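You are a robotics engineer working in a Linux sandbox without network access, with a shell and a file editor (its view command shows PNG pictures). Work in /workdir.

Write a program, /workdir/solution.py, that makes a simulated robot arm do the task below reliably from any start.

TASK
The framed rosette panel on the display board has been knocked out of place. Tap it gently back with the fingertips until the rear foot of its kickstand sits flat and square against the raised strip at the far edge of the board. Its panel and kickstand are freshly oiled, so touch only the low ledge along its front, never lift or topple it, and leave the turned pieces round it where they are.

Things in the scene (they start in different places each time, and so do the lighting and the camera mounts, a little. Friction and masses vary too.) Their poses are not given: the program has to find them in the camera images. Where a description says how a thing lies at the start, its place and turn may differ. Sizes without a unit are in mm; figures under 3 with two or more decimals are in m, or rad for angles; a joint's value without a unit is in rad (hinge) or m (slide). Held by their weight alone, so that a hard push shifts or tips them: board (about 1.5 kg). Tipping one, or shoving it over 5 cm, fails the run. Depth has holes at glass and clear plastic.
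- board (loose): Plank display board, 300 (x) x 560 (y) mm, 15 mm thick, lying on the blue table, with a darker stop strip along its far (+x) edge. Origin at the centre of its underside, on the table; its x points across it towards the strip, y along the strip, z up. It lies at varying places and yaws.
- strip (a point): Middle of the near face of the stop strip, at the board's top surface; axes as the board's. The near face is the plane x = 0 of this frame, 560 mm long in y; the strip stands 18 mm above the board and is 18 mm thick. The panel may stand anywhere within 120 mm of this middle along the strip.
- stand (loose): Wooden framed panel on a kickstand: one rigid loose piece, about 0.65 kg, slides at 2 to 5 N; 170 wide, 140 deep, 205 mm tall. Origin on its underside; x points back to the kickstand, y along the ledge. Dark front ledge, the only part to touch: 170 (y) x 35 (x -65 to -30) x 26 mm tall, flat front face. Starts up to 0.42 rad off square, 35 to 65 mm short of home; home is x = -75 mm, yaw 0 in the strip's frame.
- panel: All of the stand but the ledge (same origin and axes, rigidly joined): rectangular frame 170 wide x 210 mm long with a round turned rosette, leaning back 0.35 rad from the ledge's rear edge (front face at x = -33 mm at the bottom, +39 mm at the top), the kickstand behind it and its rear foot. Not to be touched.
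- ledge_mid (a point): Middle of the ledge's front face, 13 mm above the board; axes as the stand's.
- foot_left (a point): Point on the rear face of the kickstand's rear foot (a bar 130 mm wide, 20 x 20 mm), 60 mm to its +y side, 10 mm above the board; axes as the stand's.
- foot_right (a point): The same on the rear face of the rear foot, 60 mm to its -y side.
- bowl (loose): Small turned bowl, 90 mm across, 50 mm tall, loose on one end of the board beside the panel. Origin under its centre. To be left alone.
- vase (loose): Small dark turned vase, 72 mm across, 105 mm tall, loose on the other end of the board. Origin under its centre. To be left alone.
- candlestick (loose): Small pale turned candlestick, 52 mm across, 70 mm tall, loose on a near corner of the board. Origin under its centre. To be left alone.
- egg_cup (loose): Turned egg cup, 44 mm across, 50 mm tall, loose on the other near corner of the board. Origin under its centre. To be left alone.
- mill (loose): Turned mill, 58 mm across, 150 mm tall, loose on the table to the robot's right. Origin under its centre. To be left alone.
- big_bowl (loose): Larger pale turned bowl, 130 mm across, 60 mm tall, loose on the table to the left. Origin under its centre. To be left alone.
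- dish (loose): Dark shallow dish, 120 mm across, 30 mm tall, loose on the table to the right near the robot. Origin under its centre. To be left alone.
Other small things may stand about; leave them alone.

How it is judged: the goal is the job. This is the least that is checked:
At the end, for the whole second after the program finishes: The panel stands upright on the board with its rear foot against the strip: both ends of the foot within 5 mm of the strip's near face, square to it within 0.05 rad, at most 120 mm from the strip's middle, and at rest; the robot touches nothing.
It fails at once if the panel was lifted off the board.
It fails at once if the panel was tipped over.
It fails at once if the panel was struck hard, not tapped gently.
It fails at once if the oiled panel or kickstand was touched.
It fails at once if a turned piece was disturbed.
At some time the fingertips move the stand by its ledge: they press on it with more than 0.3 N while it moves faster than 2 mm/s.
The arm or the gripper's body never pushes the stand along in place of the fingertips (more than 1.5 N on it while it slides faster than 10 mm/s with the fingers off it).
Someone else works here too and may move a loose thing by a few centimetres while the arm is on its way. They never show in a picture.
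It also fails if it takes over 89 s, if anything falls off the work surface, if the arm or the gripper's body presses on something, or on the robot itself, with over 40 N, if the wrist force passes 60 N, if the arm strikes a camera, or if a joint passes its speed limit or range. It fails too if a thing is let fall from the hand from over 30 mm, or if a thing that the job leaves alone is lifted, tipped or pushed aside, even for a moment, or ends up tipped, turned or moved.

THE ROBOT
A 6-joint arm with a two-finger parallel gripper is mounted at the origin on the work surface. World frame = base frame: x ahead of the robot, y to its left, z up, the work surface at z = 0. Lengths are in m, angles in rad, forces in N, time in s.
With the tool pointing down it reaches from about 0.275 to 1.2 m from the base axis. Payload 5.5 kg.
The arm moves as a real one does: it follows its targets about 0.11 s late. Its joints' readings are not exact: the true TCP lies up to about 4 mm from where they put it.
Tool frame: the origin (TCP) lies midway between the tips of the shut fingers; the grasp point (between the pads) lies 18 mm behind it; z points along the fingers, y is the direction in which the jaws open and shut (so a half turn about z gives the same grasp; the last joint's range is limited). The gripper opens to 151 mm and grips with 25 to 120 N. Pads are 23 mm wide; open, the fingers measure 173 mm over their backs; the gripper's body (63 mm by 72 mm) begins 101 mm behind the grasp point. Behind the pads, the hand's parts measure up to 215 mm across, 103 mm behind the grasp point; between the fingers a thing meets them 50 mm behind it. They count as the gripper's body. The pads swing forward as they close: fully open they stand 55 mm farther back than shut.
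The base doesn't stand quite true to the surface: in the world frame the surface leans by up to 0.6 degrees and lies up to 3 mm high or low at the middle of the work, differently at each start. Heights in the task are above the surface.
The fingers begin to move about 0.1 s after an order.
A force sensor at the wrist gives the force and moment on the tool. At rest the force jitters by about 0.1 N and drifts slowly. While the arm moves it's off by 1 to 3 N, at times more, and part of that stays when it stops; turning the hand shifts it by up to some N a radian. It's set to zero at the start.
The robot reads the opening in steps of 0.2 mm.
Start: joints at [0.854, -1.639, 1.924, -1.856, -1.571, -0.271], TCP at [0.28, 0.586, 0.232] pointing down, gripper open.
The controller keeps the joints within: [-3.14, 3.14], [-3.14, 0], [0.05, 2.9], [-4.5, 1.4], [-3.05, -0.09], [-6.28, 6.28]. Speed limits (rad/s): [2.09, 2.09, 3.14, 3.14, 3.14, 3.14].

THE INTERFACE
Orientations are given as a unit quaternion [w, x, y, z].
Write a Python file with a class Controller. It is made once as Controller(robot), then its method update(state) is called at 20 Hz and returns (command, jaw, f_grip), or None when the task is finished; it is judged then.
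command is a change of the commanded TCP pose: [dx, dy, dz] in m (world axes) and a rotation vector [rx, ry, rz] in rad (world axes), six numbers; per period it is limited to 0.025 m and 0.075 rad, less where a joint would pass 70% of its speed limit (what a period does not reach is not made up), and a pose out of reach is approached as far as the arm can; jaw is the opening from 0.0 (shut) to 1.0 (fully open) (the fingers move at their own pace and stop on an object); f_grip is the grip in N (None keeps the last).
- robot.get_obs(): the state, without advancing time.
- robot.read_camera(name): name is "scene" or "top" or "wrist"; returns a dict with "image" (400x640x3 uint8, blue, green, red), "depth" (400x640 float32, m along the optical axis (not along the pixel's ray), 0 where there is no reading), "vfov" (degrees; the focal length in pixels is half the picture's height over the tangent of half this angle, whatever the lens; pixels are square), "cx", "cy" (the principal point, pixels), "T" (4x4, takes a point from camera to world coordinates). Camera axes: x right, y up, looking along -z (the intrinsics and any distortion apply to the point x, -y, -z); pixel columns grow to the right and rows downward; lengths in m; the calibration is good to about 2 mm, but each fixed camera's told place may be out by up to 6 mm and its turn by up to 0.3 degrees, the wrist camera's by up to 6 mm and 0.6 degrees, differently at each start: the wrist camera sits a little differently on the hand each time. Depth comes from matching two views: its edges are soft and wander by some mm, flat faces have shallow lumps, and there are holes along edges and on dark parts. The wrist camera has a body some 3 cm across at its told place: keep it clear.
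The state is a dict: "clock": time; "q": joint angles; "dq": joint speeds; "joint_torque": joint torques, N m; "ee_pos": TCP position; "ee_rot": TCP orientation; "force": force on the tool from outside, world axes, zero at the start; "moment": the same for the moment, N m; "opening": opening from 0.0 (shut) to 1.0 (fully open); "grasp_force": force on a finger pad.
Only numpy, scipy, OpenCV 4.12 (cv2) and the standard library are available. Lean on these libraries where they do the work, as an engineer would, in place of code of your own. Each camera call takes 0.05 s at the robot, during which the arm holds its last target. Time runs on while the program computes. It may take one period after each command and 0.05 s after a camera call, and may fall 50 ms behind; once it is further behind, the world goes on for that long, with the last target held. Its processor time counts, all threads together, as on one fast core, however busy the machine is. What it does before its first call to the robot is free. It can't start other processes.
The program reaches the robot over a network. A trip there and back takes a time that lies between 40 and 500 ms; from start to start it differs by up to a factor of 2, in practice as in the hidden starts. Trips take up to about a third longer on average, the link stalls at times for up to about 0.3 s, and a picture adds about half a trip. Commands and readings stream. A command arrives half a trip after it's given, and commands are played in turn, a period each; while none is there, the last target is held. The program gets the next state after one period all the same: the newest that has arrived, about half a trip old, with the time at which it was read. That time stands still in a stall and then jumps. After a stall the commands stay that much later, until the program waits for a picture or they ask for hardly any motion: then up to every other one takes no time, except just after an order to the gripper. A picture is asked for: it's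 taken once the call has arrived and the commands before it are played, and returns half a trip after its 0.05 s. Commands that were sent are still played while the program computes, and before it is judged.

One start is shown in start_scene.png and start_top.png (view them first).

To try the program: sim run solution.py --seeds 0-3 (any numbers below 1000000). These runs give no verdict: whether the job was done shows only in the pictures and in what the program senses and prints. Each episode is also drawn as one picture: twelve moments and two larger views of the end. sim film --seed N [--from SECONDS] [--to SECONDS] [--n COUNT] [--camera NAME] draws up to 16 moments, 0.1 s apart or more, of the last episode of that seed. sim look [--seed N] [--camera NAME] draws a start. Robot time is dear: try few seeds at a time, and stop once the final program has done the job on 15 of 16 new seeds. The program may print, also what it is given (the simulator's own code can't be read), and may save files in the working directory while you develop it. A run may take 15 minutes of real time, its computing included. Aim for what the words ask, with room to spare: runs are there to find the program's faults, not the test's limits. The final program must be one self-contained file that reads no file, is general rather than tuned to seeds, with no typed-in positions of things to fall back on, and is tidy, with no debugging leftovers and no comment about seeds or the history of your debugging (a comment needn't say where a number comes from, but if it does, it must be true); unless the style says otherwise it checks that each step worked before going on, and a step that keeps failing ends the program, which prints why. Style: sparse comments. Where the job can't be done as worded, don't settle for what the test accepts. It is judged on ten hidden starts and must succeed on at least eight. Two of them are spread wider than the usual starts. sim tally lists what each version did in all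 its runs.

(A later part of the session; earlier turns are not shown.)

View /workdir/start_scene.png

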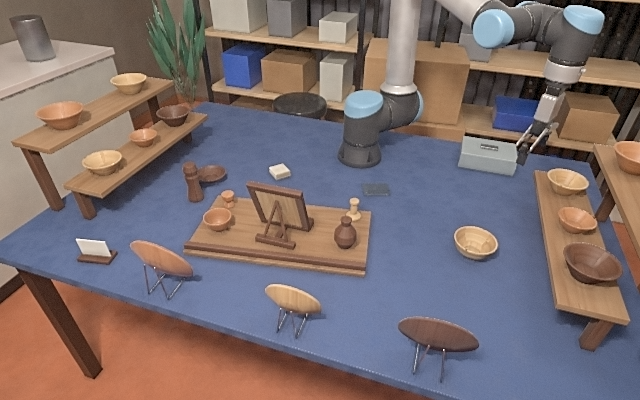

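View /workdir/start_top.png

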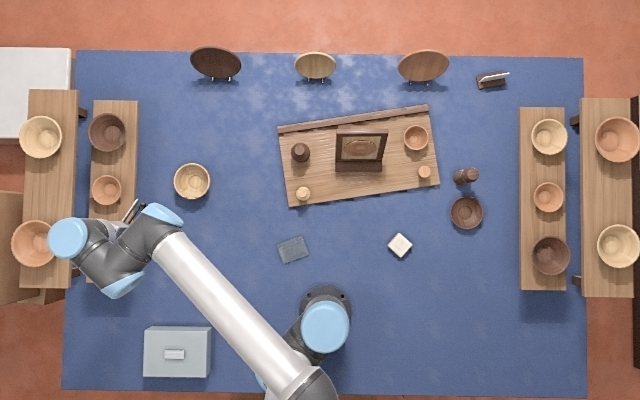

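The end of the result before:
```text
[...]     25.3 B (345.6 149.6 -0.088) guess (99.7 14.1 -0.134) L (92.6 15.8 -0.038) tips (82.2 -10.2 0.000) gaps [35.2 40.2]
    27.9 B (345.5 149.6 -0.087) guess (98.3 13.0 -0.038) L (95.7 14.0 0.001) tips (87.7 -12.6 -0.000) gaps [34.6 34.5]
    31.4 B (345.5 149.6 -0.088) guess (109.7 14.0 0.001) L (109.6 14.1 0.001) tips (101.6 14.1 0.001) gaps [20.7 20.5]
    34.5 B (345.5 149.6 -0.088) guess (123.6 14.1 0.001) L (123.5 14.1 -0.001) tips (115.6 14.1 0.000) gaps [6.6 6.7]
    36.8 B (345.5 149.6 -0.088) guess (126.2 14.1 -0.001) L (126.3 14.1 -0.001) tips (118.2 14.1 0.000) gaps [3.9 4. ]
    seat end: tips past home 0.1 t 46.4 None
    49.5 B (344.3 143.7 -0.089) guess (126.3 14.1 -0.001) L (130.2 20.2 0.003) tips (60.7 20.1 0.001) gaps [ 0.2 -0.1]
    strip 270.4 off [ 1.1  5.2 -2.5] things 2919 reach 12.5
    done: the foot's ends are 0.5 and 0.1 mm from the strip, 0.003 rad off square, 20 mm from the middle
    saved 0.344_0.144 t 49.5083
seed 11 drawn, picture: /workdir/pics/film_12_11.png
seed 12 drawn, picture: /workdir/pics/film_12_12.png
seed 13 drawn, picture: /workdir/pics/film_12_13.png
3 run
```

```bash
cd /workdir; cat > dev/skew.py <<'E'
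_D=Controller
class Controller(_D):
    done=False
    def tap_home(s):
        if not s.done:
            s.done=True
            for _ in range(2):
                g=foot_gaps(s.ledge,s.strip_x).min()
                L=s.ledge.copy()
                yield from s.move_tips(s.before_ledge(L,.015),TAP_HEIGHT,.05)
                d=np.array([max(g-.002,0),0,0])
                yield from s.move_tips(L+d,TAP_HEIGHT,.025)
                yield from s.move_tips(s.before_ledge(L+d,.02),TAP_HEIGHT,.05,None)
                s.ledge=L+d
                yield from s.look()
            print('--- set up')
        yield from super().tap_home()
E
cat solution.py dev/patch.py dev/skew.py > dev/run2.py; sim run dev/run2.py --seeds 20-21
```

```text
seed 20: ran (44.85 s, 0.15 s of it while the program computed)
  peaks (forces smoothed over 0.04 s; joint_speed as a share of its limit): {'wrist_N': 4.95, 'joint_speed': 0.48}
  printed:
    6.4 B (363.1 62.6 0.007) guess (84.1 -53.1 0.440) L (81.5 -51.7 0.413) tips (38.1 -53.4 -0.007) gaps None
    strip 269.7 off [ 0.7  2.2 -1.6] things 2332 reach 12.5
    8.7 B (362.0 62.5 0.007) guess (81.5 -51.7 0.413) L (82.6 -51.7 0.410) tips (31.6 -44.7 0.213) gaps [84.6 32.7]
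    10.9 B (361.8 62.5 0.007) guess (82.6 -51.7 0.410) L (82.8 -51.7 0.416) tips (41.0 -40.5 0.211) gaps [85.1 32.6]
    15.9 B (362.1 62.5 0.007) guess (113.4 -51.7 0.416) L (110.8 -46.7 0.425) tips (94.7 -59.8 0.416) gaps [58.2  4.5]
    18.7 B (362.2 62.5 0.007) guess (113.3 -46.7 0.425) L (113.1 -46.7 0.431) tips (95.0 -54.9 0.425) gaps [56.5  2.2]
    --- set up
    22.1 B (362.1 62.5 0.007) guess (123.2 -35.1 0.431) L (116.6 -37.4 0.337) tips (96.8 -17.7 0.231) gaps [42.4 -0.5]
    25.3 B (362.1 62.5 0.006) guess (127.7 -26.9 0.337) L (118.9 -28.8 0.217) tips (102.8 -7.0 0.138) gaps [28.1  0.1]
    28.3 B (362.1 62.5 0.006) guess (131.2 -19.6 0.217) L (123.4 -21.1 0.112) tips (108.9 3.0 0.017) gaps [14.5 -0.1]
    31.2 B (362.1 62.5 0.006) guess (133.3 -15.2 0.112) L (127.6 -18.0 0.036) tips (117.3 9.4 0.000) gaps [ 4.5 -0.2]
    seat end: tips past home -0.1 t 40.4 None
    43.3 B (363.3 62.6 0.007) guess (127.6 -18.0 0.036) L (129.5 -18.1 -0.009) tips (58.8 -18.0 -0.001) gaps [-0.4  0.8]
    strip 269.5 off [ 0.7  2.2 -1.6] things 2698 reach 12.5
    done: the foot's ends are -0.6 and 0.6 mm from the strip, -0.009 rad off square, -18 mm from the middle
    saved 0.363_0.063 t 43.3417
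seed 21: ran (35.98 s, 0.15 s of it while the program computed)
  peaks (forces smoothed over 0.04 s; joint_speed as a share of its limit): {'wrist_N': 5.47, 'joint_speed': 0.47}
  printed:
    5.8 B (423.0 -26.2 -0.146) guess (83.2 49.8 -0.300) L (86.9 48.8 -0.333) tips (48.1 55.5 0.006) gaps None
    strip 271.5 off [ 2.3  2.6 -0.2] things 2342 reach 12.5
    8.0 B (422.7 -26.2 -0.148) guess (86.9 48.8 -0.333) L (87.1 48.9 -0.319) tips (36.8 37.7 -0.131) gaps [31.1 71.9]
    10.2 B (422.6 -26.2 -0.146) guess (87.1 48.9 -0.319) L (87.3 48.8 -0.324) tips (46.6 33.9 -0.120) gaps [30.8 72.2]
    15.1 B (422.6 -26.2 -0.146) guess (116.1 48.8 -0.324) L (116.3 48.7 -0.316) tips (97.1 55.2 -0.324) gaps [ 1.9 42.3]
    17.6 B (422.6 -26.2 -0.146) guess (116.3 48.7 -0.316) L (116.6 48.6 -0.320) tips (97.3 54.9 -0.316) gaps [ 1.5 42.4]
    --- set up
    21.0 B (422.6 -26.2 -0.146) guess (128.0 38.2 -0.320) L (120.8 39.3 -0.219) tips (103.4 18.0 -0.120) gaps [-0.  28.3]
    24.1 B (422.6 -26.2 -0.146) guess (133.0 30.1 -0.219) L (125.0 31.0 -0.105) tips (110.7 7.6 -0.019) gaps [ 0.5 14.1]
    26.8 B (422.6 -26.2 -0.146) guess (134.6 25.4 -0.105) L (129.2 25.6 -0.026) tips (119.2 0.7 0.000) gaps [0.7 4.1]
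    seat end: tips past home -0.9 t 31.6 None
    34.5 B (422.6 -27.2 -0.147) guess (129.2 25.6 -0.026) L (130.8 26.6 0.000) tips (59.8 26.6 0.000) gaps [0.7 0.7]
    strip 270.8 off [ 2.3  2.6 -0.2] things 2655 reach 12.5
    done: the foot's ends are 0.0 and 0.0 mm from the strip, 0.000 rad off square, 27 mm from the middle
    saved 0.423_-0.027 t 34.5333
seed 20 drawn, picture: /workdir/pics/film_14_20.png
seed 21 drawn, picture: /workdir/pics/film_14_21.png
2 run
```

```bash
cd /workdir; python3 -m pyflakes solution.py 2>/dev/null; sed -n '/^class Controller/,$p' solution.py | head -150 >/dev/null; sim run solution.py --seeds 1000-1007
```

```text
seed 1000: ran (42.83 s, 0.14 s of it while the program computed)
  peaks (forces smoothed over 0.04 s; joint_speed as a share of its limit): {'wrist_N': 7.03, 'joint_speed': 0.49}
  printed:
    done: the foot's ends are -0.6 and -1.0 mm from the strip, 0.003 rad off square, -18 mm from the middle
seed 1001: ran (44.24 s, 0.14 s of it while the program computed)
  peaks (forces smoothed over 0.04 s; joint_speed as a share of its limit): {'wrist_N': 4.87, 'joint_speed': 0.54}
  printed:
    done: the foot's ends are -0.0 and -0.4 mm from the strip, 0.003 rad off square, -20 mm from the middle
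seed 1002: ran (40.87 s, 0.15 s of it while the program computed)
  peaks (forces smoothed over 0.04 s; joint_speed as a share of its limit): {'wrist_N': 5.15, 'joint_speed': 0.52}
  printed:
    done: the foot's ends are -0.3 and 0.2 mm from the strip, -0.004 rad off square, 3 mm from the middle
seed 1003: ran (34.95 s, 0.15 s of it while the program computed)
  peaks (forces smoothed over 0.04 s; joint_speed as a share of its limit): {'wrist_N': 5.75, 'joint_speed': 0.5}
  printed:
    done: the foot's ends are 0.2 and -0.6 mm from the strip, 0.006 rad off square, 12 mm from the middle
seed 1004: ran (35.3 s, 0.13 s of it while the program computed)
  peaks (forces smoothed over 0.04 s; joint_speed as a share of its limit): {'wrist_N': 6.03, 'joint_speed': 0.48}
  printed:
    done: the foot's ends are 1.4 and 0.6 mm from the strip, 0.006 rad off square, 20 mm from the middle
seed 1005: ran (35.98 s, 0.14 s of it while the program computed)
  peaks (forces smoothed over 0.04 s; joint_speed as a share of its limit): {'wrist_N': 6.8, 'joint_speed': 0.47}
  printed:
    done: the foot's ends are 0.4 and -0.0 mm from the strip, 0.004 rad off square, 27 mm from the middle
seed 1006: ran (42.76 s, 0.14 s of it while the program computed)
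  peaks (forces smoothed over 0.04 s; joint_speed as a share of its limit): {'wrist_N': 6.35, 'joint_speed': 0.49}
  printed:
    done: the foot's ends are -0.7 and -1.0 mm from the strip, 0.002 rad off square, -12 mm from the middle
seed 1007: ran (35.68 s, 0.13 s of it while the program computed)
  peaks (forces smoothed over 0.04 s; joint_speed as a share of its limit): {'wrist_N': 5.51, 'joint_speed': 0.44}
  printed:
    done: the foot's ends are 0.2 and 0.5 mm from the strip, -0.003 rad off square, 24 mm from the middle
seed 1000 drawn, picture: /workdir/pics/film_22_1000.png
seed 1001 drawn, picture: /workdir/pics/film_22_1001.png
seed 1002 drawn, picture: /workdir/pics/film_22_1002.png
seed 1003 drawn, picture: /workdir/pics/film_22_1003.png
seed 1004 drawn, picture: /workdir/pics/film_22_1004.png
seed 1005 drawn, picture: /workdir/pics/film_22_1005.png
seed 1006 drawn, picture: /workdir/pics/film_22_1006.png
seed 1007 drawn, picture: /workdir/pics/film_22_1007.png
8 run
```

View /workdir/pics/film_22_1004.png

```bash
cd /workdir; sim film --seed 1000 --from 10 --to 38 --n 12 --camera wrist; sed -n '/^class Controller/,$p' solution.py
```

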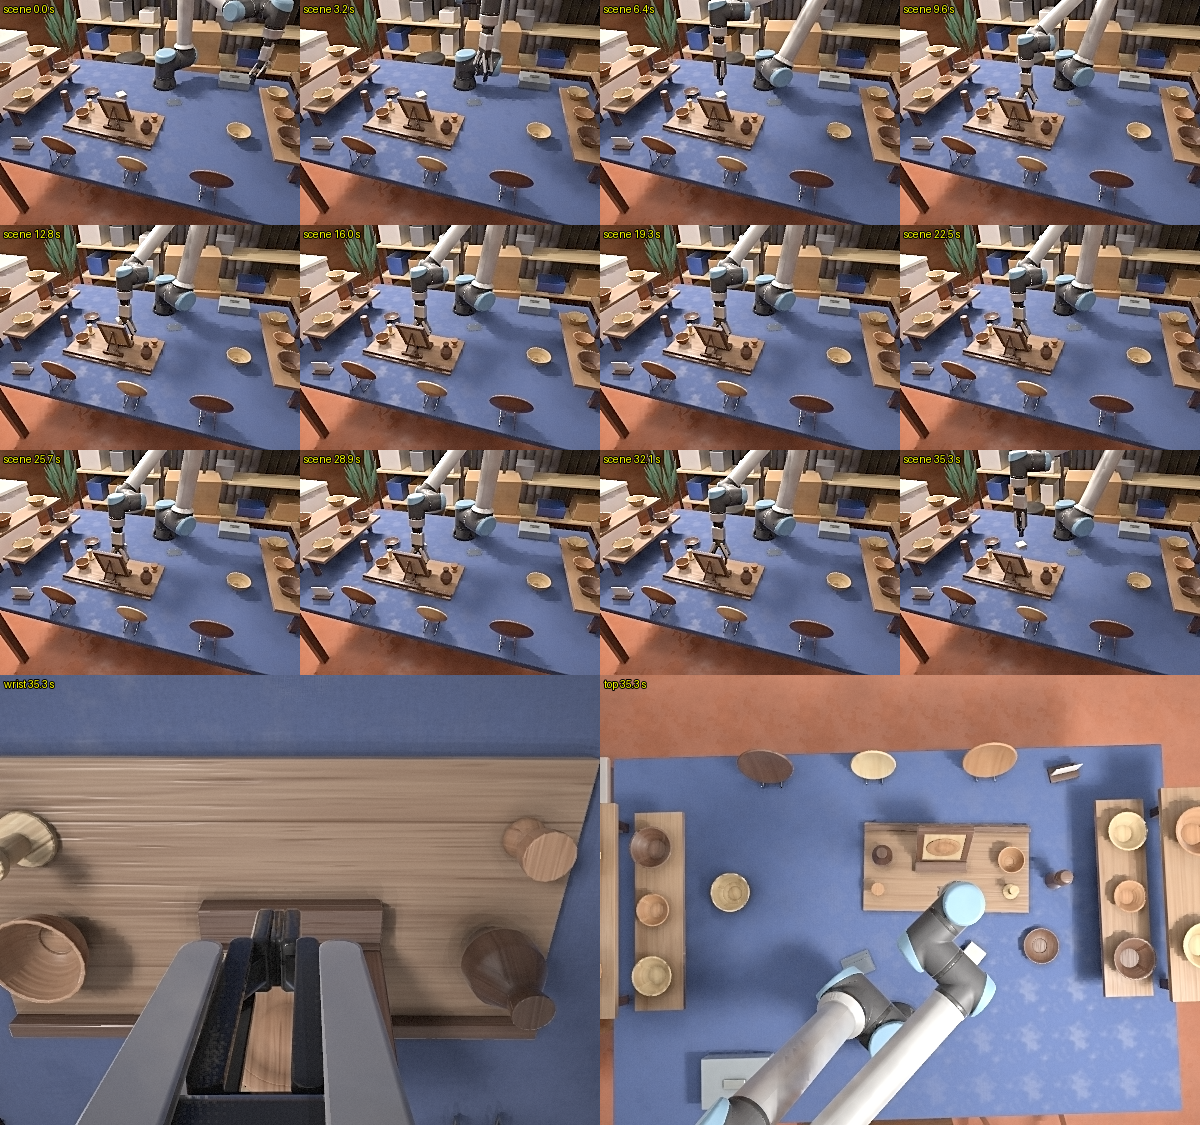

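```text
picture: /workdir/pics/part_0_1000.png
class Controller:
    def __init__(self, robot):
        self.robot = robot
        self.state = None
        self.pos = self.rot = None    # commanded TCP pose
        self.jaw = JAW
        self.camera_offset = np.zeros(3)
        self.reach = 0.0125           # from the tool axis to where the tips touch
        self.yaw_trim = 0.0
        self.board = None             # in the world
        self.plane = np.array([0, 0, BOARD_THICK])
        self.ledge = None             # this and what follows: in the board frame
        self.tips = None
        self.strip_x = None
        self.things = np.empty((0, 2))
        self.script = self.job()

    def update(self, state):
        self.state = state
        command = next(self.script, None)
        return None if command is None else (command, self.jaw, GRIP)

    # Motion

    def step_to(self, pos, rot):
        command = np.r_[pos - self.pos, (rot * self.rot.inv()).as_rotvec()]
        self.pos, self.rot = pos, rot
        return command

    def wait(self, seconds):
        for _ in range(round(seconds / DT)):
            yield np.zeros(6)

    def glide(self, pos, rot, speed, max_force=None, bow=0.0):
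        """Eased move that peaks at about `speed`, straight unless bowed outward by `bow`."""
        start_pos, start_rot, start_force = self.pos, self.rot, self.state["force"]
        turn = (rot * start_rot.inv()).as_rotvec()
        outward = (pos + start_pos) * [1, 1, 0]
        outward *= bow / np.linalg.norm(outward)
        seconds = 1.5 * max(np.linalg.norm(pos - start_pos) / speed, np.linalg.norm(turn) / 0.9, 0.2)
        for u in np.linspace(0, 1, int(seconds / DT) + 2)[1:]:
            force = np.linalg.norm(self.state["force"] - start_force)
            if max_force is not None and force > max_force:
                raise StepFailed(f"the hand met {force:.0f} N")
            u = u * u * (3 - 2 * u)
            yield self.step_to(start_pos + u * (pos - start_pos) + 4 * u * (1 - u) * outward,
                               Rotation.from_rotvec(u * turn) * start_rot)

    def settle(self):
        """Wait until the arm's readings show it at its target."""
        for _ in range(50):
            if np.linalg.norm(self.state["ee_pos"] - self.pos) < 0.0005:
                return
            yield np.zeros(6)
        self.sync()
        raise StepFailed("the arm did not reach its target")

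    def sync(self):
        self.pos = np.array(self.state["ee_pos"])
        self.rot = Rotation.from_quat(np.roll(self.state["ee_rot"], -1))

    def tcp_pose(self, tips, height):
        """TCP pose that puts the middle of the fingertips' leading edges at `tips`."""
        x, y, yaw = compose(self.board, tips)
        rot = hand_rotation(yaw + self.yaw_trim)
        z = self.plane @ [tips[0], tips[1], 1] + height
        return np.array([x, y, z]) - rot.apply([-self.reach, 0, -TIP_BACK]), rot

    def move_tips(self, tips, height, speed, max_force=TAP_MAX_FORCE):
        yield from self.glide(*self.tcp_pose(tips, height), speed, max_force)
        self.tips = tips

    def set_jaw(self, jaw):
        self.jaw = jaw
        for _ in range(60):
            if abs(self.state["opening"] - jaw) < 0.01:
                return
            yield np.zeros(6)
        raise StepFailed("the fingers did not reach their opening")

    # Sight

    def wrist_points(self):
        """A wrist picture as world points, the same in the tool frame, and the camera's place."""
        yield from self.wait(0.25)
        cam = self.robot.read_camera("wrist")
        yield np.zeros(6)
        yield from self.settle()
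        points = point_cloud(cam)[0] - self.rot.apply(self.camera_offset)
        return points, (points - self.pos) @ self.rot.as_matrix(), cam["T"][:3, 3]

    def look(self):
        """Update the board frame and the ledge; returns the cloud in the board frame."""
        points, tool, eye = yield from self.wrist_points()
        hand = ((tool[:, 2] < 0.003 - (TIP_BACK if self.jaw else 0)) & (np.abs(tool[:, 0]) < 0.014)
                | (tool[:, 2] < -0.04) & (np.abs(tool[:, 0]) < 0.045)) & (np.abs(tool[:, 1]) < 0.09)
        points = points[~hand]
        xy = into(self.board, points[:, :2])
        h, self.plane = heights_above_board(xy, points[:, 2])
        shift = refit_board(xy, h) if into(self.board, eye[:2])[0] < -0.025 else None
        if shift is not None:
            self.board, xy = compose(self.board, shift), into(shift, xy)
            self.tips, self.ledge = relative(shift, self.tips), relative(shift, self.ledge)
            self.plane = np.r_[self.plane[:2] @ rot2(shift[2]), self.plane @ np.r_[shift[:2], 1]]
        self.ledge = fit_ledge(xy, h, self.ledge)
        return xy, h

    def survey_pose(self):
        return np.array([min(self.ledge[0] - 0.04, 0.06), self.ledge[1], 0.0])

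    def survey(self):
        """Measure ledge, strip and the other things in one picture, from higher up if need be."""
        self.jaw = 0.0
        for height in SURVEY_HEIGHTS:
            try:
                yield from self.move_tips(self.survey_pose(), height, 0.2, 15.0)
                yield from self.set_jaw(0.0)
                xy, h = yield from self.look()
                self.strip_x = fit_strip(xy, h)
                self.things = other_things(xy, h, self.ledge)
                return
            except StepFailed as failure:
                if height == SURVEY_HEIGHTS[-1] or self.time_left() < 5:
                    raise
                print(f"looking again: {failure}")

    def at_home(self):
        return (foot_gaps(self.ledge, self.strip_x).max() < HOME_GAP
                and abs(self.ledge[2]) < HOME_YAW)

    # The job

    def time_left(self):
        return TIME_LIMIT - self.state["clock"]

    def locate(self):
        cloud, colours = point_cloud(self.robot.read_camera("top"))
        yield np.zeros(6)
        self.board = find_board(cloud, colours)
        self.ledge = find_panel(cloud, self.board)

    def travel(self):
        """Up and over to the board; there, correct the camera's place by the pads."""
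        self.tips = self.survey_pose()
        pos, rot = self.tcp_pose(self.tips, TRAVEL_HEIGHT)
        yield from self.glide(np.r_[self.pos[:2], pos[2]], self.rot, 0.25)
        yield from self.glide(pos, rot, 0.3, bow=0.06)
        yield from self.set_jaw(JAW)
        _, tool, _ = yield from self.wrist_points()
        self.camera_offset = self.camera_offset + pad_offset(tool)

    def descend(self):
        """Come down before the ledge, checking on the way that it has stayed put."""
        self.jaw = JAW
        for _ in range(3):
            before = compose(self.board, self.ledge)
            touch, _ = self.plan_tap()
            yield from self.move_tips(self.before_ledge(touch, 0.035), HOVER_HEIGHT, 0.15)
            yield from self.set_jaw(JAW)
            yield from self.look()
            if np.linalg.norm((compose(self.board, self.ledge) - before)[:2]) < 0.008:
                touch, _ = self.plan_tap()
                yield from self.move_tips(self.before_ledge(touch, 0.025), TAP_HEIGHT, 0.04)
                yield from self.look()
                return
        raise StepFailed("the stand keeps moving")

    def before_ledge(self, tips, distance):
        return tips - np.r_[rot2(self.ledge[2]) @ [distance, 0], 0]

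    def plan_tap(self):
        """Pose of the fingertips as they first touch, and their stroke from there."""
        yaw, gaps = self.ledge[2], foot_gaps(self.ledge, self.strip_x)
        if abs(yaw) > SQUARE:
            # One fingertip near the lagging end, moving outward as that end swings.
            side = np.sign(yaw)
            hand_yaw = side * max(abs(yaw) - 0.2, 0)
            contact = compose(self.ledge, [0, side * (LEDGE_HALF - 0.014), hand_yaw - yaw])
            touch = compose(contact, [0, -side * FINGER_OUT, 0])
            depth = min(0.15 * abs(yaw), gaps.max() - SEAT_GAP, TAP_DEPTH)
            strokes = [rot2(yaw) @ [depth, side * depth * slant] for slant in (0.45, 0.0)]
        else:
            touch = np.array([self.ledge[0] - FINGER_OUT * abs(yaw), self.ledge[1], 0.0])
            depth = np.clip(self.strip_x - STAND_DEEP - SEAT_GAP - touch[0], 0, TAP_DEPTH)
            inward = -np.sign(self.ledge[1])
            slants = (0.3, 0.0) if abs(self.ledge[1]) > MAX_OFF_MIDDLE - 0.03 else (0.0, 0.3, -0.3)
            strokes = [np.array([depth, inward * depth * slant]) for slant in slants]
        for stroke in strokes:
            if self.is_clear(touch, np.r_[stroke, 0]):
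                return touch, np.r_[stroke, 0]
        raise StepFailed("a turned piece is in the way")

    def is_clear(self, touch, stroke):
        hand = np.abs(into(touch + stroke, self.things) + [0.03, 0]) < [0.045, HAND_HALF]
        stand = (np.abs(into(self.ledge + stroke, self.things) - [0.04, 0])
                 < [0.045, LEDGE_HALF + 0.003])
        return (hand.all(1) | stand.all(1)).sum() < 10

    def tap(self):
        touch, stroke = self.plan_tap()
        straight = abs(self.ledge[2]) <= SQUARE
        yield from self.move_tips(self.before_ledge(touch, STANDOFF), TAP_HEIGHT, 0.06)
        yield from self.move_tips(self.before_ledge(touch, 0.003), TAP_HEIGHT, 0.03)
        yield from self.move_tips(touch + stroke, TAP_HEIGHT, TAP_SPEED)
        yield from self.wait(0.1)
        yield from self.move_tips(self.before_ledge(self.tips, STANDOFF), TAP_HEIGHT, 0.05, None)
        self.ledge = self.ledge + stroke
        yield from self.look()
        # A straight tap leaves the ledge where the fingertips truly were.
        further = self.ledge[0] - self.tips[0] - STANDOFF
        if straight and stroke[0] > 0.004 and abs(further) < 0.003:
            self.reach += further
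            self.yaw_trim = np.clip(self.yaw_trim - 0.5 * self.ledge[2], -0.02, 0.02)

    def seat(self):
        """Creep on until the force rises above what it takes to slide the stand."""
        x, y, yaw = self.ledge
        ahead = np.r_[rot2(self.board[2])[:, 0], 0]
        home = self.strip_x - STAND_DEEP
        start = np.array([x - FINGER_OUT * abs(yaw) - 0.003, y + np.clip(yaw, -0.02, 0.02), 0.0])
        yield from self.move_tips(start - [0.004, 0, 0], TAP_HEIGHT, 0.04)
        yield from self.move_tips(start, TAP_HEIGHT, 0.02)
        yield from self.settle()
        at_rest = []
        for _ in range(6):
            yield np.zeros(6)
            at_rest.append(self.state["force"] @ ahead)
        met_at, sliding = None, []
        while self.tips[0] < home + 0.003 and self.time_left() > 9:
            push = np.mean(at_rest) - self.state["force"] @ ahead
            reached = self.state["ee_pos"] @ ahead
            if met_at is None and push > 1.0:
                met_at = reached
            if met_at is not None and reached > met_at + 0.0005:
                sliding.append(push)
            if push > SEAT_RISE + (np.median(sliding) if len(sliding) > 4 else MAX_SLIDE_FORCE):
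                return
            # Bounding the target's lead bounds the overshoot, whatever the link's delay.
            lead = 0.0008 if self.tips[0] < home - 0.0015 else 0.0003
            advance = np.clip(lead - (self.pos @ ahead - reached), 0.00001, 0.00012)
            self.tips = self.tips + [advance, 0, 0]
            yield self.step_to(*self.tcp_pose(self.tips, TAP_HEIGHT))
        raise StepFailed("the strip was not felt")

    def tap_home(self):
        idle = 0
        while (gaps := foot_gaps(self.ledge, self.strip_x)).max() > SEAT_GAP + 0.0025:
            if self.time_left() < 14:
                raise StepFailed("time is short")
            yield from self.tap()
            moved = np.abs(foot_gaps(self.ledge, self.strip_x) - gaps).max()
            idle = idle + 1 if moved < 0.001 else 0
            if idle == 3:
                raise StepFailed("the taps do not move the stand")
        yield from self.seat()

    def withdraw(self):
        """Back off from the ledge, wherever the hand is, and rise clear of it."""
        back = self.rot.apply([0.02, 0, 0]) * [1, 1, 0]
        yield from self.glide(self.pos + back, self.rot, 0.05)
        yield from self.glide(self.pos + [0, 0, 0.04], self.rot, 0.15)

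    def retried(self, step):
        for tries_left in (2, 1, 0):
            try:
                return (yield from step())
            except StepFailed as failure:
                if not tries_left:
                    raise
                print(f"trying again: {failure}")

    def job(self):
        self.sync()
        try:
            yield from self.retried(self.locate)
            yield from self.retried(self.travel)
            yield from self.survey()
            for _ in range(4):
                try:
                    yield from self.descend()
                    yield from self.tap_home()
                except StepFailed as failure:
                    print(f"backing off: {failure}")
                yield from self.withdraw()
                yield from self.survey()
                if self.at_home() or self.time_left() < 24:
                    break
        except StepFailed as failure:
            print(f"stopped: {failure}")
            return
        gaps = 1000 * foot_gaps(self.ledge, self.strip_x)
        home = self.at_home() and abs(self.ledge[1]) < MAX_OFF_MIDDLE
        print(f"{'done' if home else 'stopped, out of tries or time'}: the foot's ends are "
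              f"{gaps[0]:.1f} and {gaps[1]:.1f} mm from the strip, {self.ledge[2]:.3f} rad "
              f"off square, {1000 * self.ledge[1]:.0f} mm from the middle")
```

View /workdir/pics/part_0_1000.png

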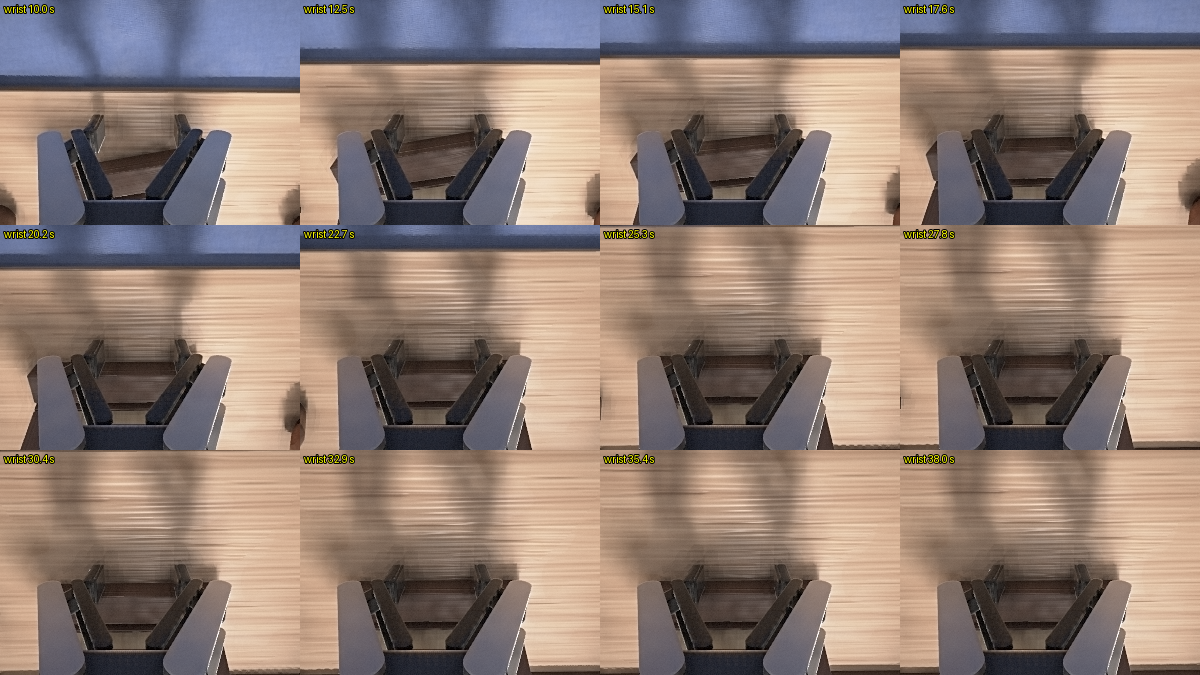

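```bash
cd /workdir; sim run solution.py --seeds 1008-1015; sim tally; python3 - <<'E'
import cv2,glob,numpy as np
T=[]
for s in range(1000,1016):
    im=cv2.imread(glob.glob(f'/workdir/pics/film_*_{s}.png')[0])
    a=im[60:190,40:280];b=im[510:640,940:1180]
    t=cv2.resize(np.hstack([a,b]),None,fx=1.7,fy=1.7,interpolation=cv2.INTER_CUBIC);cv2.putText(t,str(s),(5,210),0,.6,(0,255,255),2);T.append(t)
cv2.imwrite('/workdir/v.png',np.vstack([np.hstack(T[i:i+2]) for i in range(0,16,2)]))
E
```

View /workdir/v.png

```text
seed 1008: ran (40.5 s, 0.14 s of it while the program computed)
  peaks (forces smoothed over 0.04 s; joint_speed as a share of its limit): {'wrist_N': 5.12, 'joint_speed': 0.38}
  printed:
    done: the foot's ends are 0.5 and 0.2 mm from the strip, 0.002 rad off square, 19 mm from the middle
seed 1009: ran (33.84 s, 0.13 s of it while the program computed)
  peaks (forces smoothed over 0.04 s; joint_speed as a share of its limit): {'wrist_N': 4.73, 'joint_speed': 0.44}
  printed:
    done: the foot's ends are -0.2 and -0.3 mm from the strip, 0.001 rad off square, 8 mm from the middle
seed 1010: ran (33.12 s, 0.14 s of it while the program computed)
  peaks (forces smoothed over 0.04 s; joint_speed as a share of its limit): {'wrist_N': 6.34, 'joint_speed': 0.46}
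  printed:
    done: the foot's ends are -0.4 and 1.3 mm from the strip, -0.014 rad off square, 16 mm from the middle
seed 1011: ran (43.95 s, 0.12 s of it while the program computed)
  peaks (forces smoothed over 0.04 s; joint_speed as a share of its limit): {'wrist_N': 6.06, 'joint_speed': 0.48}
  printed:
    done: the foot's ends are 0.8 and 1.5 mm from the strip, -0.005 rad off square, -4 mm from the middle
seed 1012: ran (38.03 s, 0.14 s of it while the program computed)
  peaks (forces smoothed over 0.04 s; joint_speed as a share of its limit): {'wrist_N': 6.09, 'joint_speed': 0.46}
  printed:
    done: the foot's ends are 0.7 and 0.2 mm from the strip, 0.004 rad off square, 9 mm from the middle
seed 1013: ran (33.07 s, 0.14 s of it while the program computed)
  peaks (forces smoothed over 0.04 s; joint_speed as a share of its limit): {'wrist_N': 5.43, 'joint_speed': 0.51}
  printed:
    done: the foot's ends are -0.2 and 0.0 mm from the strip, -0.002 rad off square, -17 mm from the middle
seed 1014: ran (36.99 s, 0.14 s of it while the program computed)
  peaks (forces smoothed over 0.04 s; joint_speed as a share of its limit): {'wrist_N': 5.58, 'joint_speed': 0.42}
  printed:
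    done: the foot's ends are 0.5 and 0.2 mm from the strip, 0.002 rad off square, -17 mm from the middle
seed 1015: ran (41.88 s, 0.14 s of it while the program computed)
  peaks (forces smoothed over 0.04 s; joint_speed as a share of its limit): {'wrist_N': 6.72, 'joint_speed': 0.52}
  printed:
    done: the foot's ends are 0.2 and 0.8 mm from the strip, -0.004 rad off square, -21 mm from the middle
seed 1008 drawn, picture: /workdir/pics/film_30_1008.png
seed 1009 drawn, picture: /workdir/pics/film_30_1009.png
seed 1010 drawn, picture: /workdir/pics/film_30_1010.png
seed 1011 drawn, picture: /workdir/pics/film_30_1011.png
seed 1012 drawn, picture: /workdir/pics/film_30_1012.png
seed 1013 drawn, picture: /workdir/pics/film_30_1013.png
seed 1014 drawn, picture: /workdir/pics/film_30_1014.png
seed 1015 drawn, picture: /workdir/pics/film_30_1015.png
8 run
version 1, dev/probe.py: 2 runs, on seeds 0-1; peak wrist force 0 N, highest fall 0 mm, largest shift of a thing to be left alone 0 mm
version 2, dev/probe2.py: 1 runs, on seeds 1; peak wrist force 2 N, highest fall 0 mm, largest shift of a thing to be left alone 0 mm
version 3, dev/run.py: 2 runs, on seeds 9-10; peak wrist force 14 N, highest fall 0 mm, largest shift of a thing to be left alone 0 mm
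version 4, dev/run.py: 4 runs, on seeds 2-5; peak wrist force 7 N, highest fall 0 mm, largest shift of a thing to be left alone 0 mm
version 5, dev/run2.py: 3 runs, on seeds 11-13; peak wrist force 7 N, highest fall 0 mm, largest shift of a thing to be left alone 0 mm
version 6, dev/run2.py: 2 runs, on seeds 20-21; peak wrist force 6 N, highest fall 0 mm, largest shift of a thing to be left alone 0 mm
version 7, solution.py as it stands: 16 runs, on seeds 1000-1015; peak wrist force 7 N, highest fall 0 mm, largest shift of a thing to be left alone 0 mm
```

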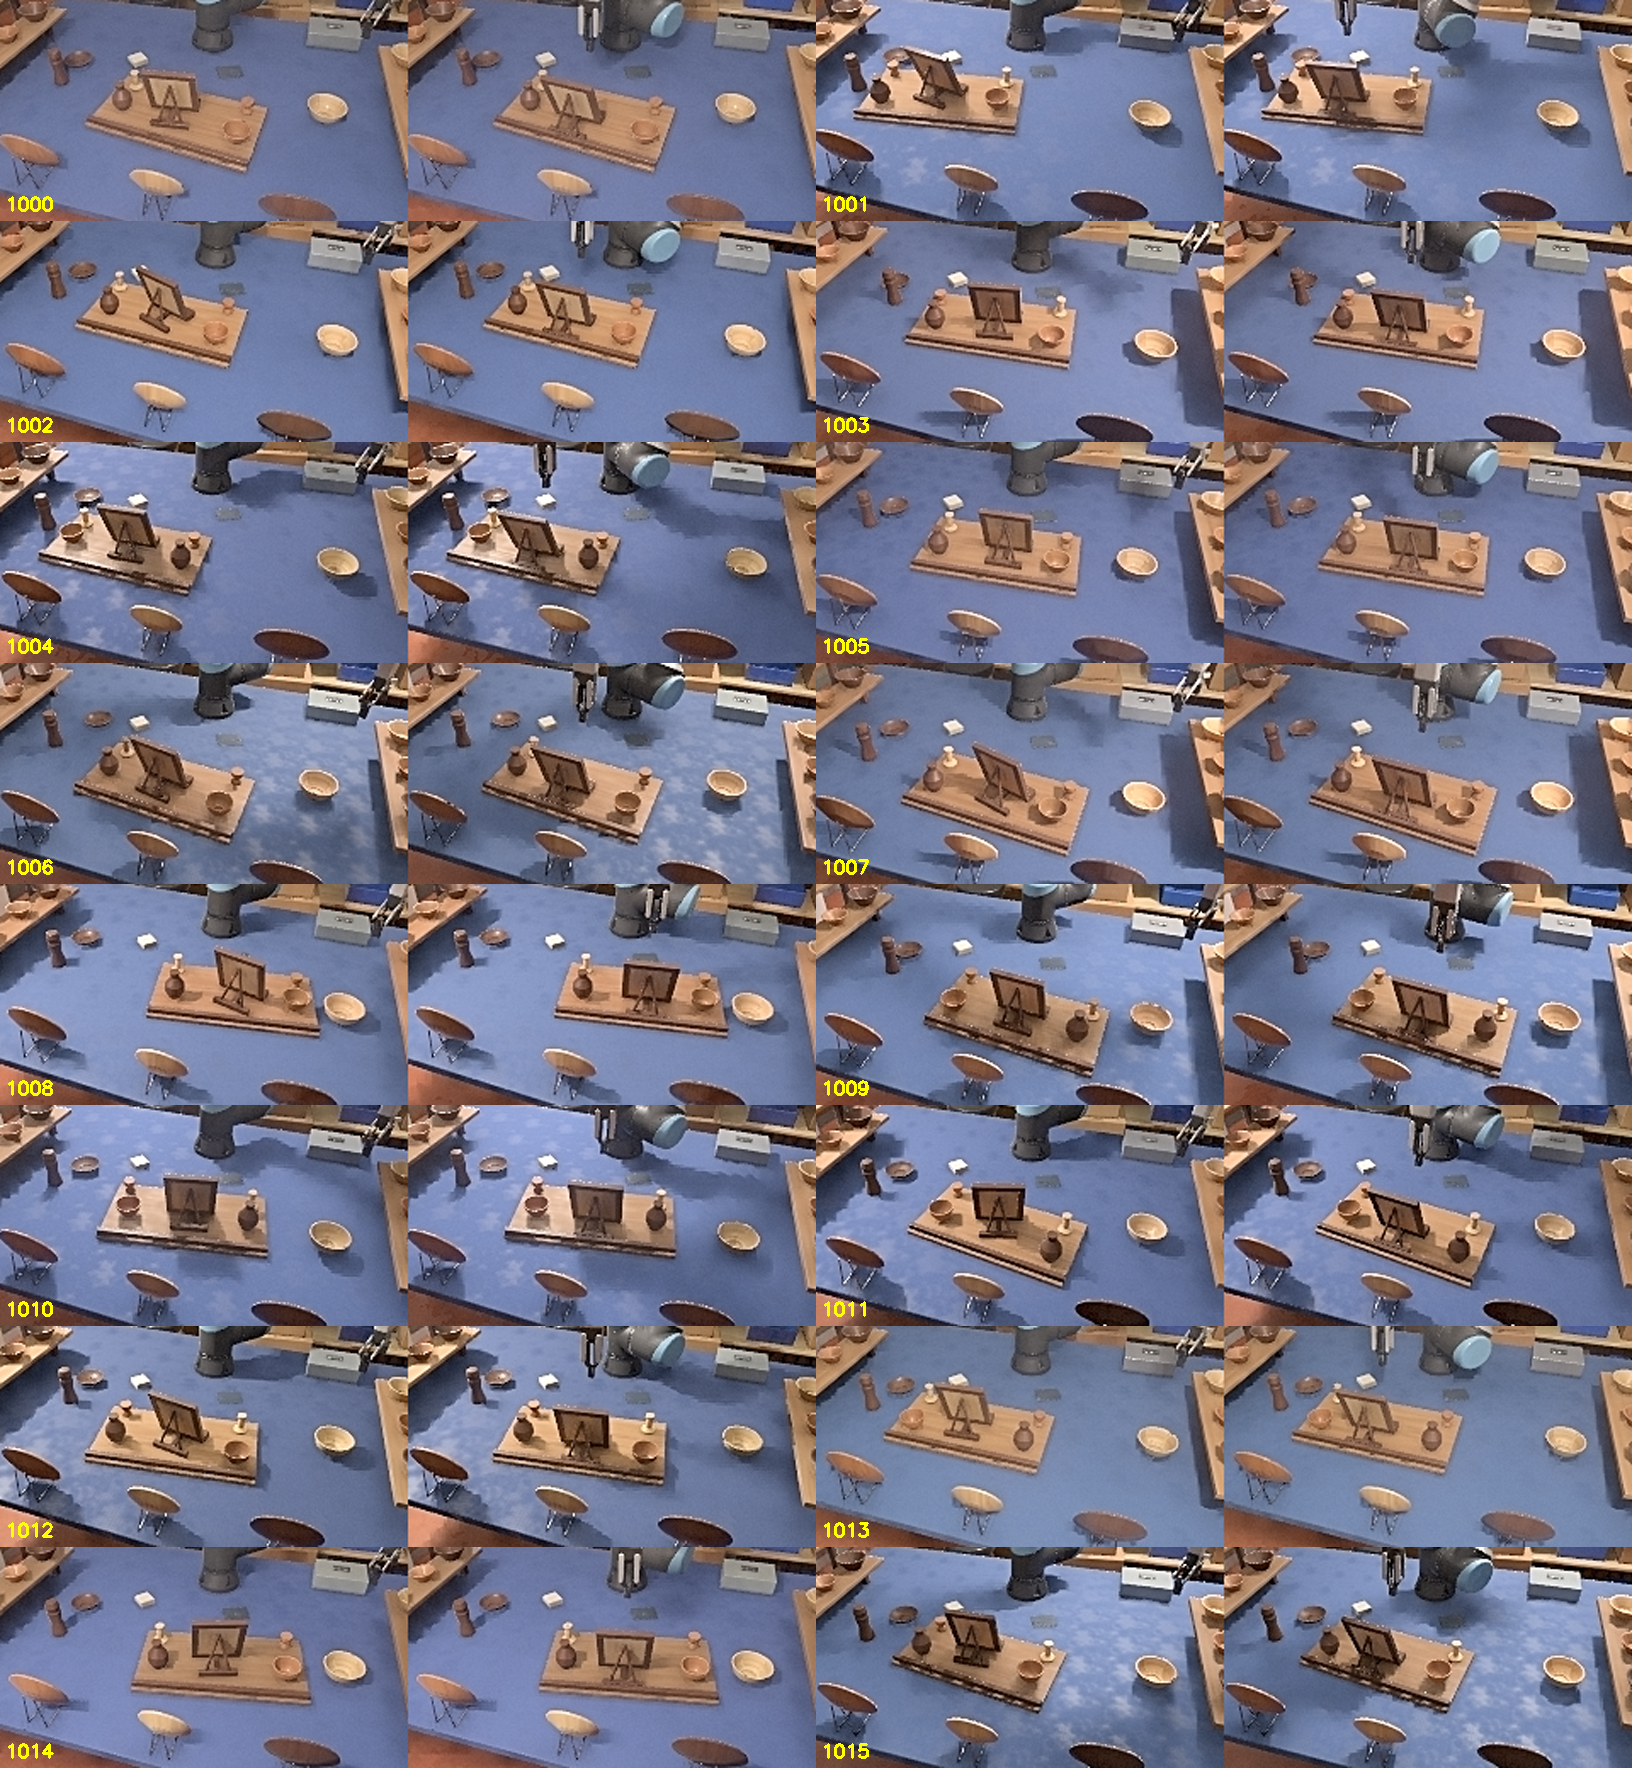

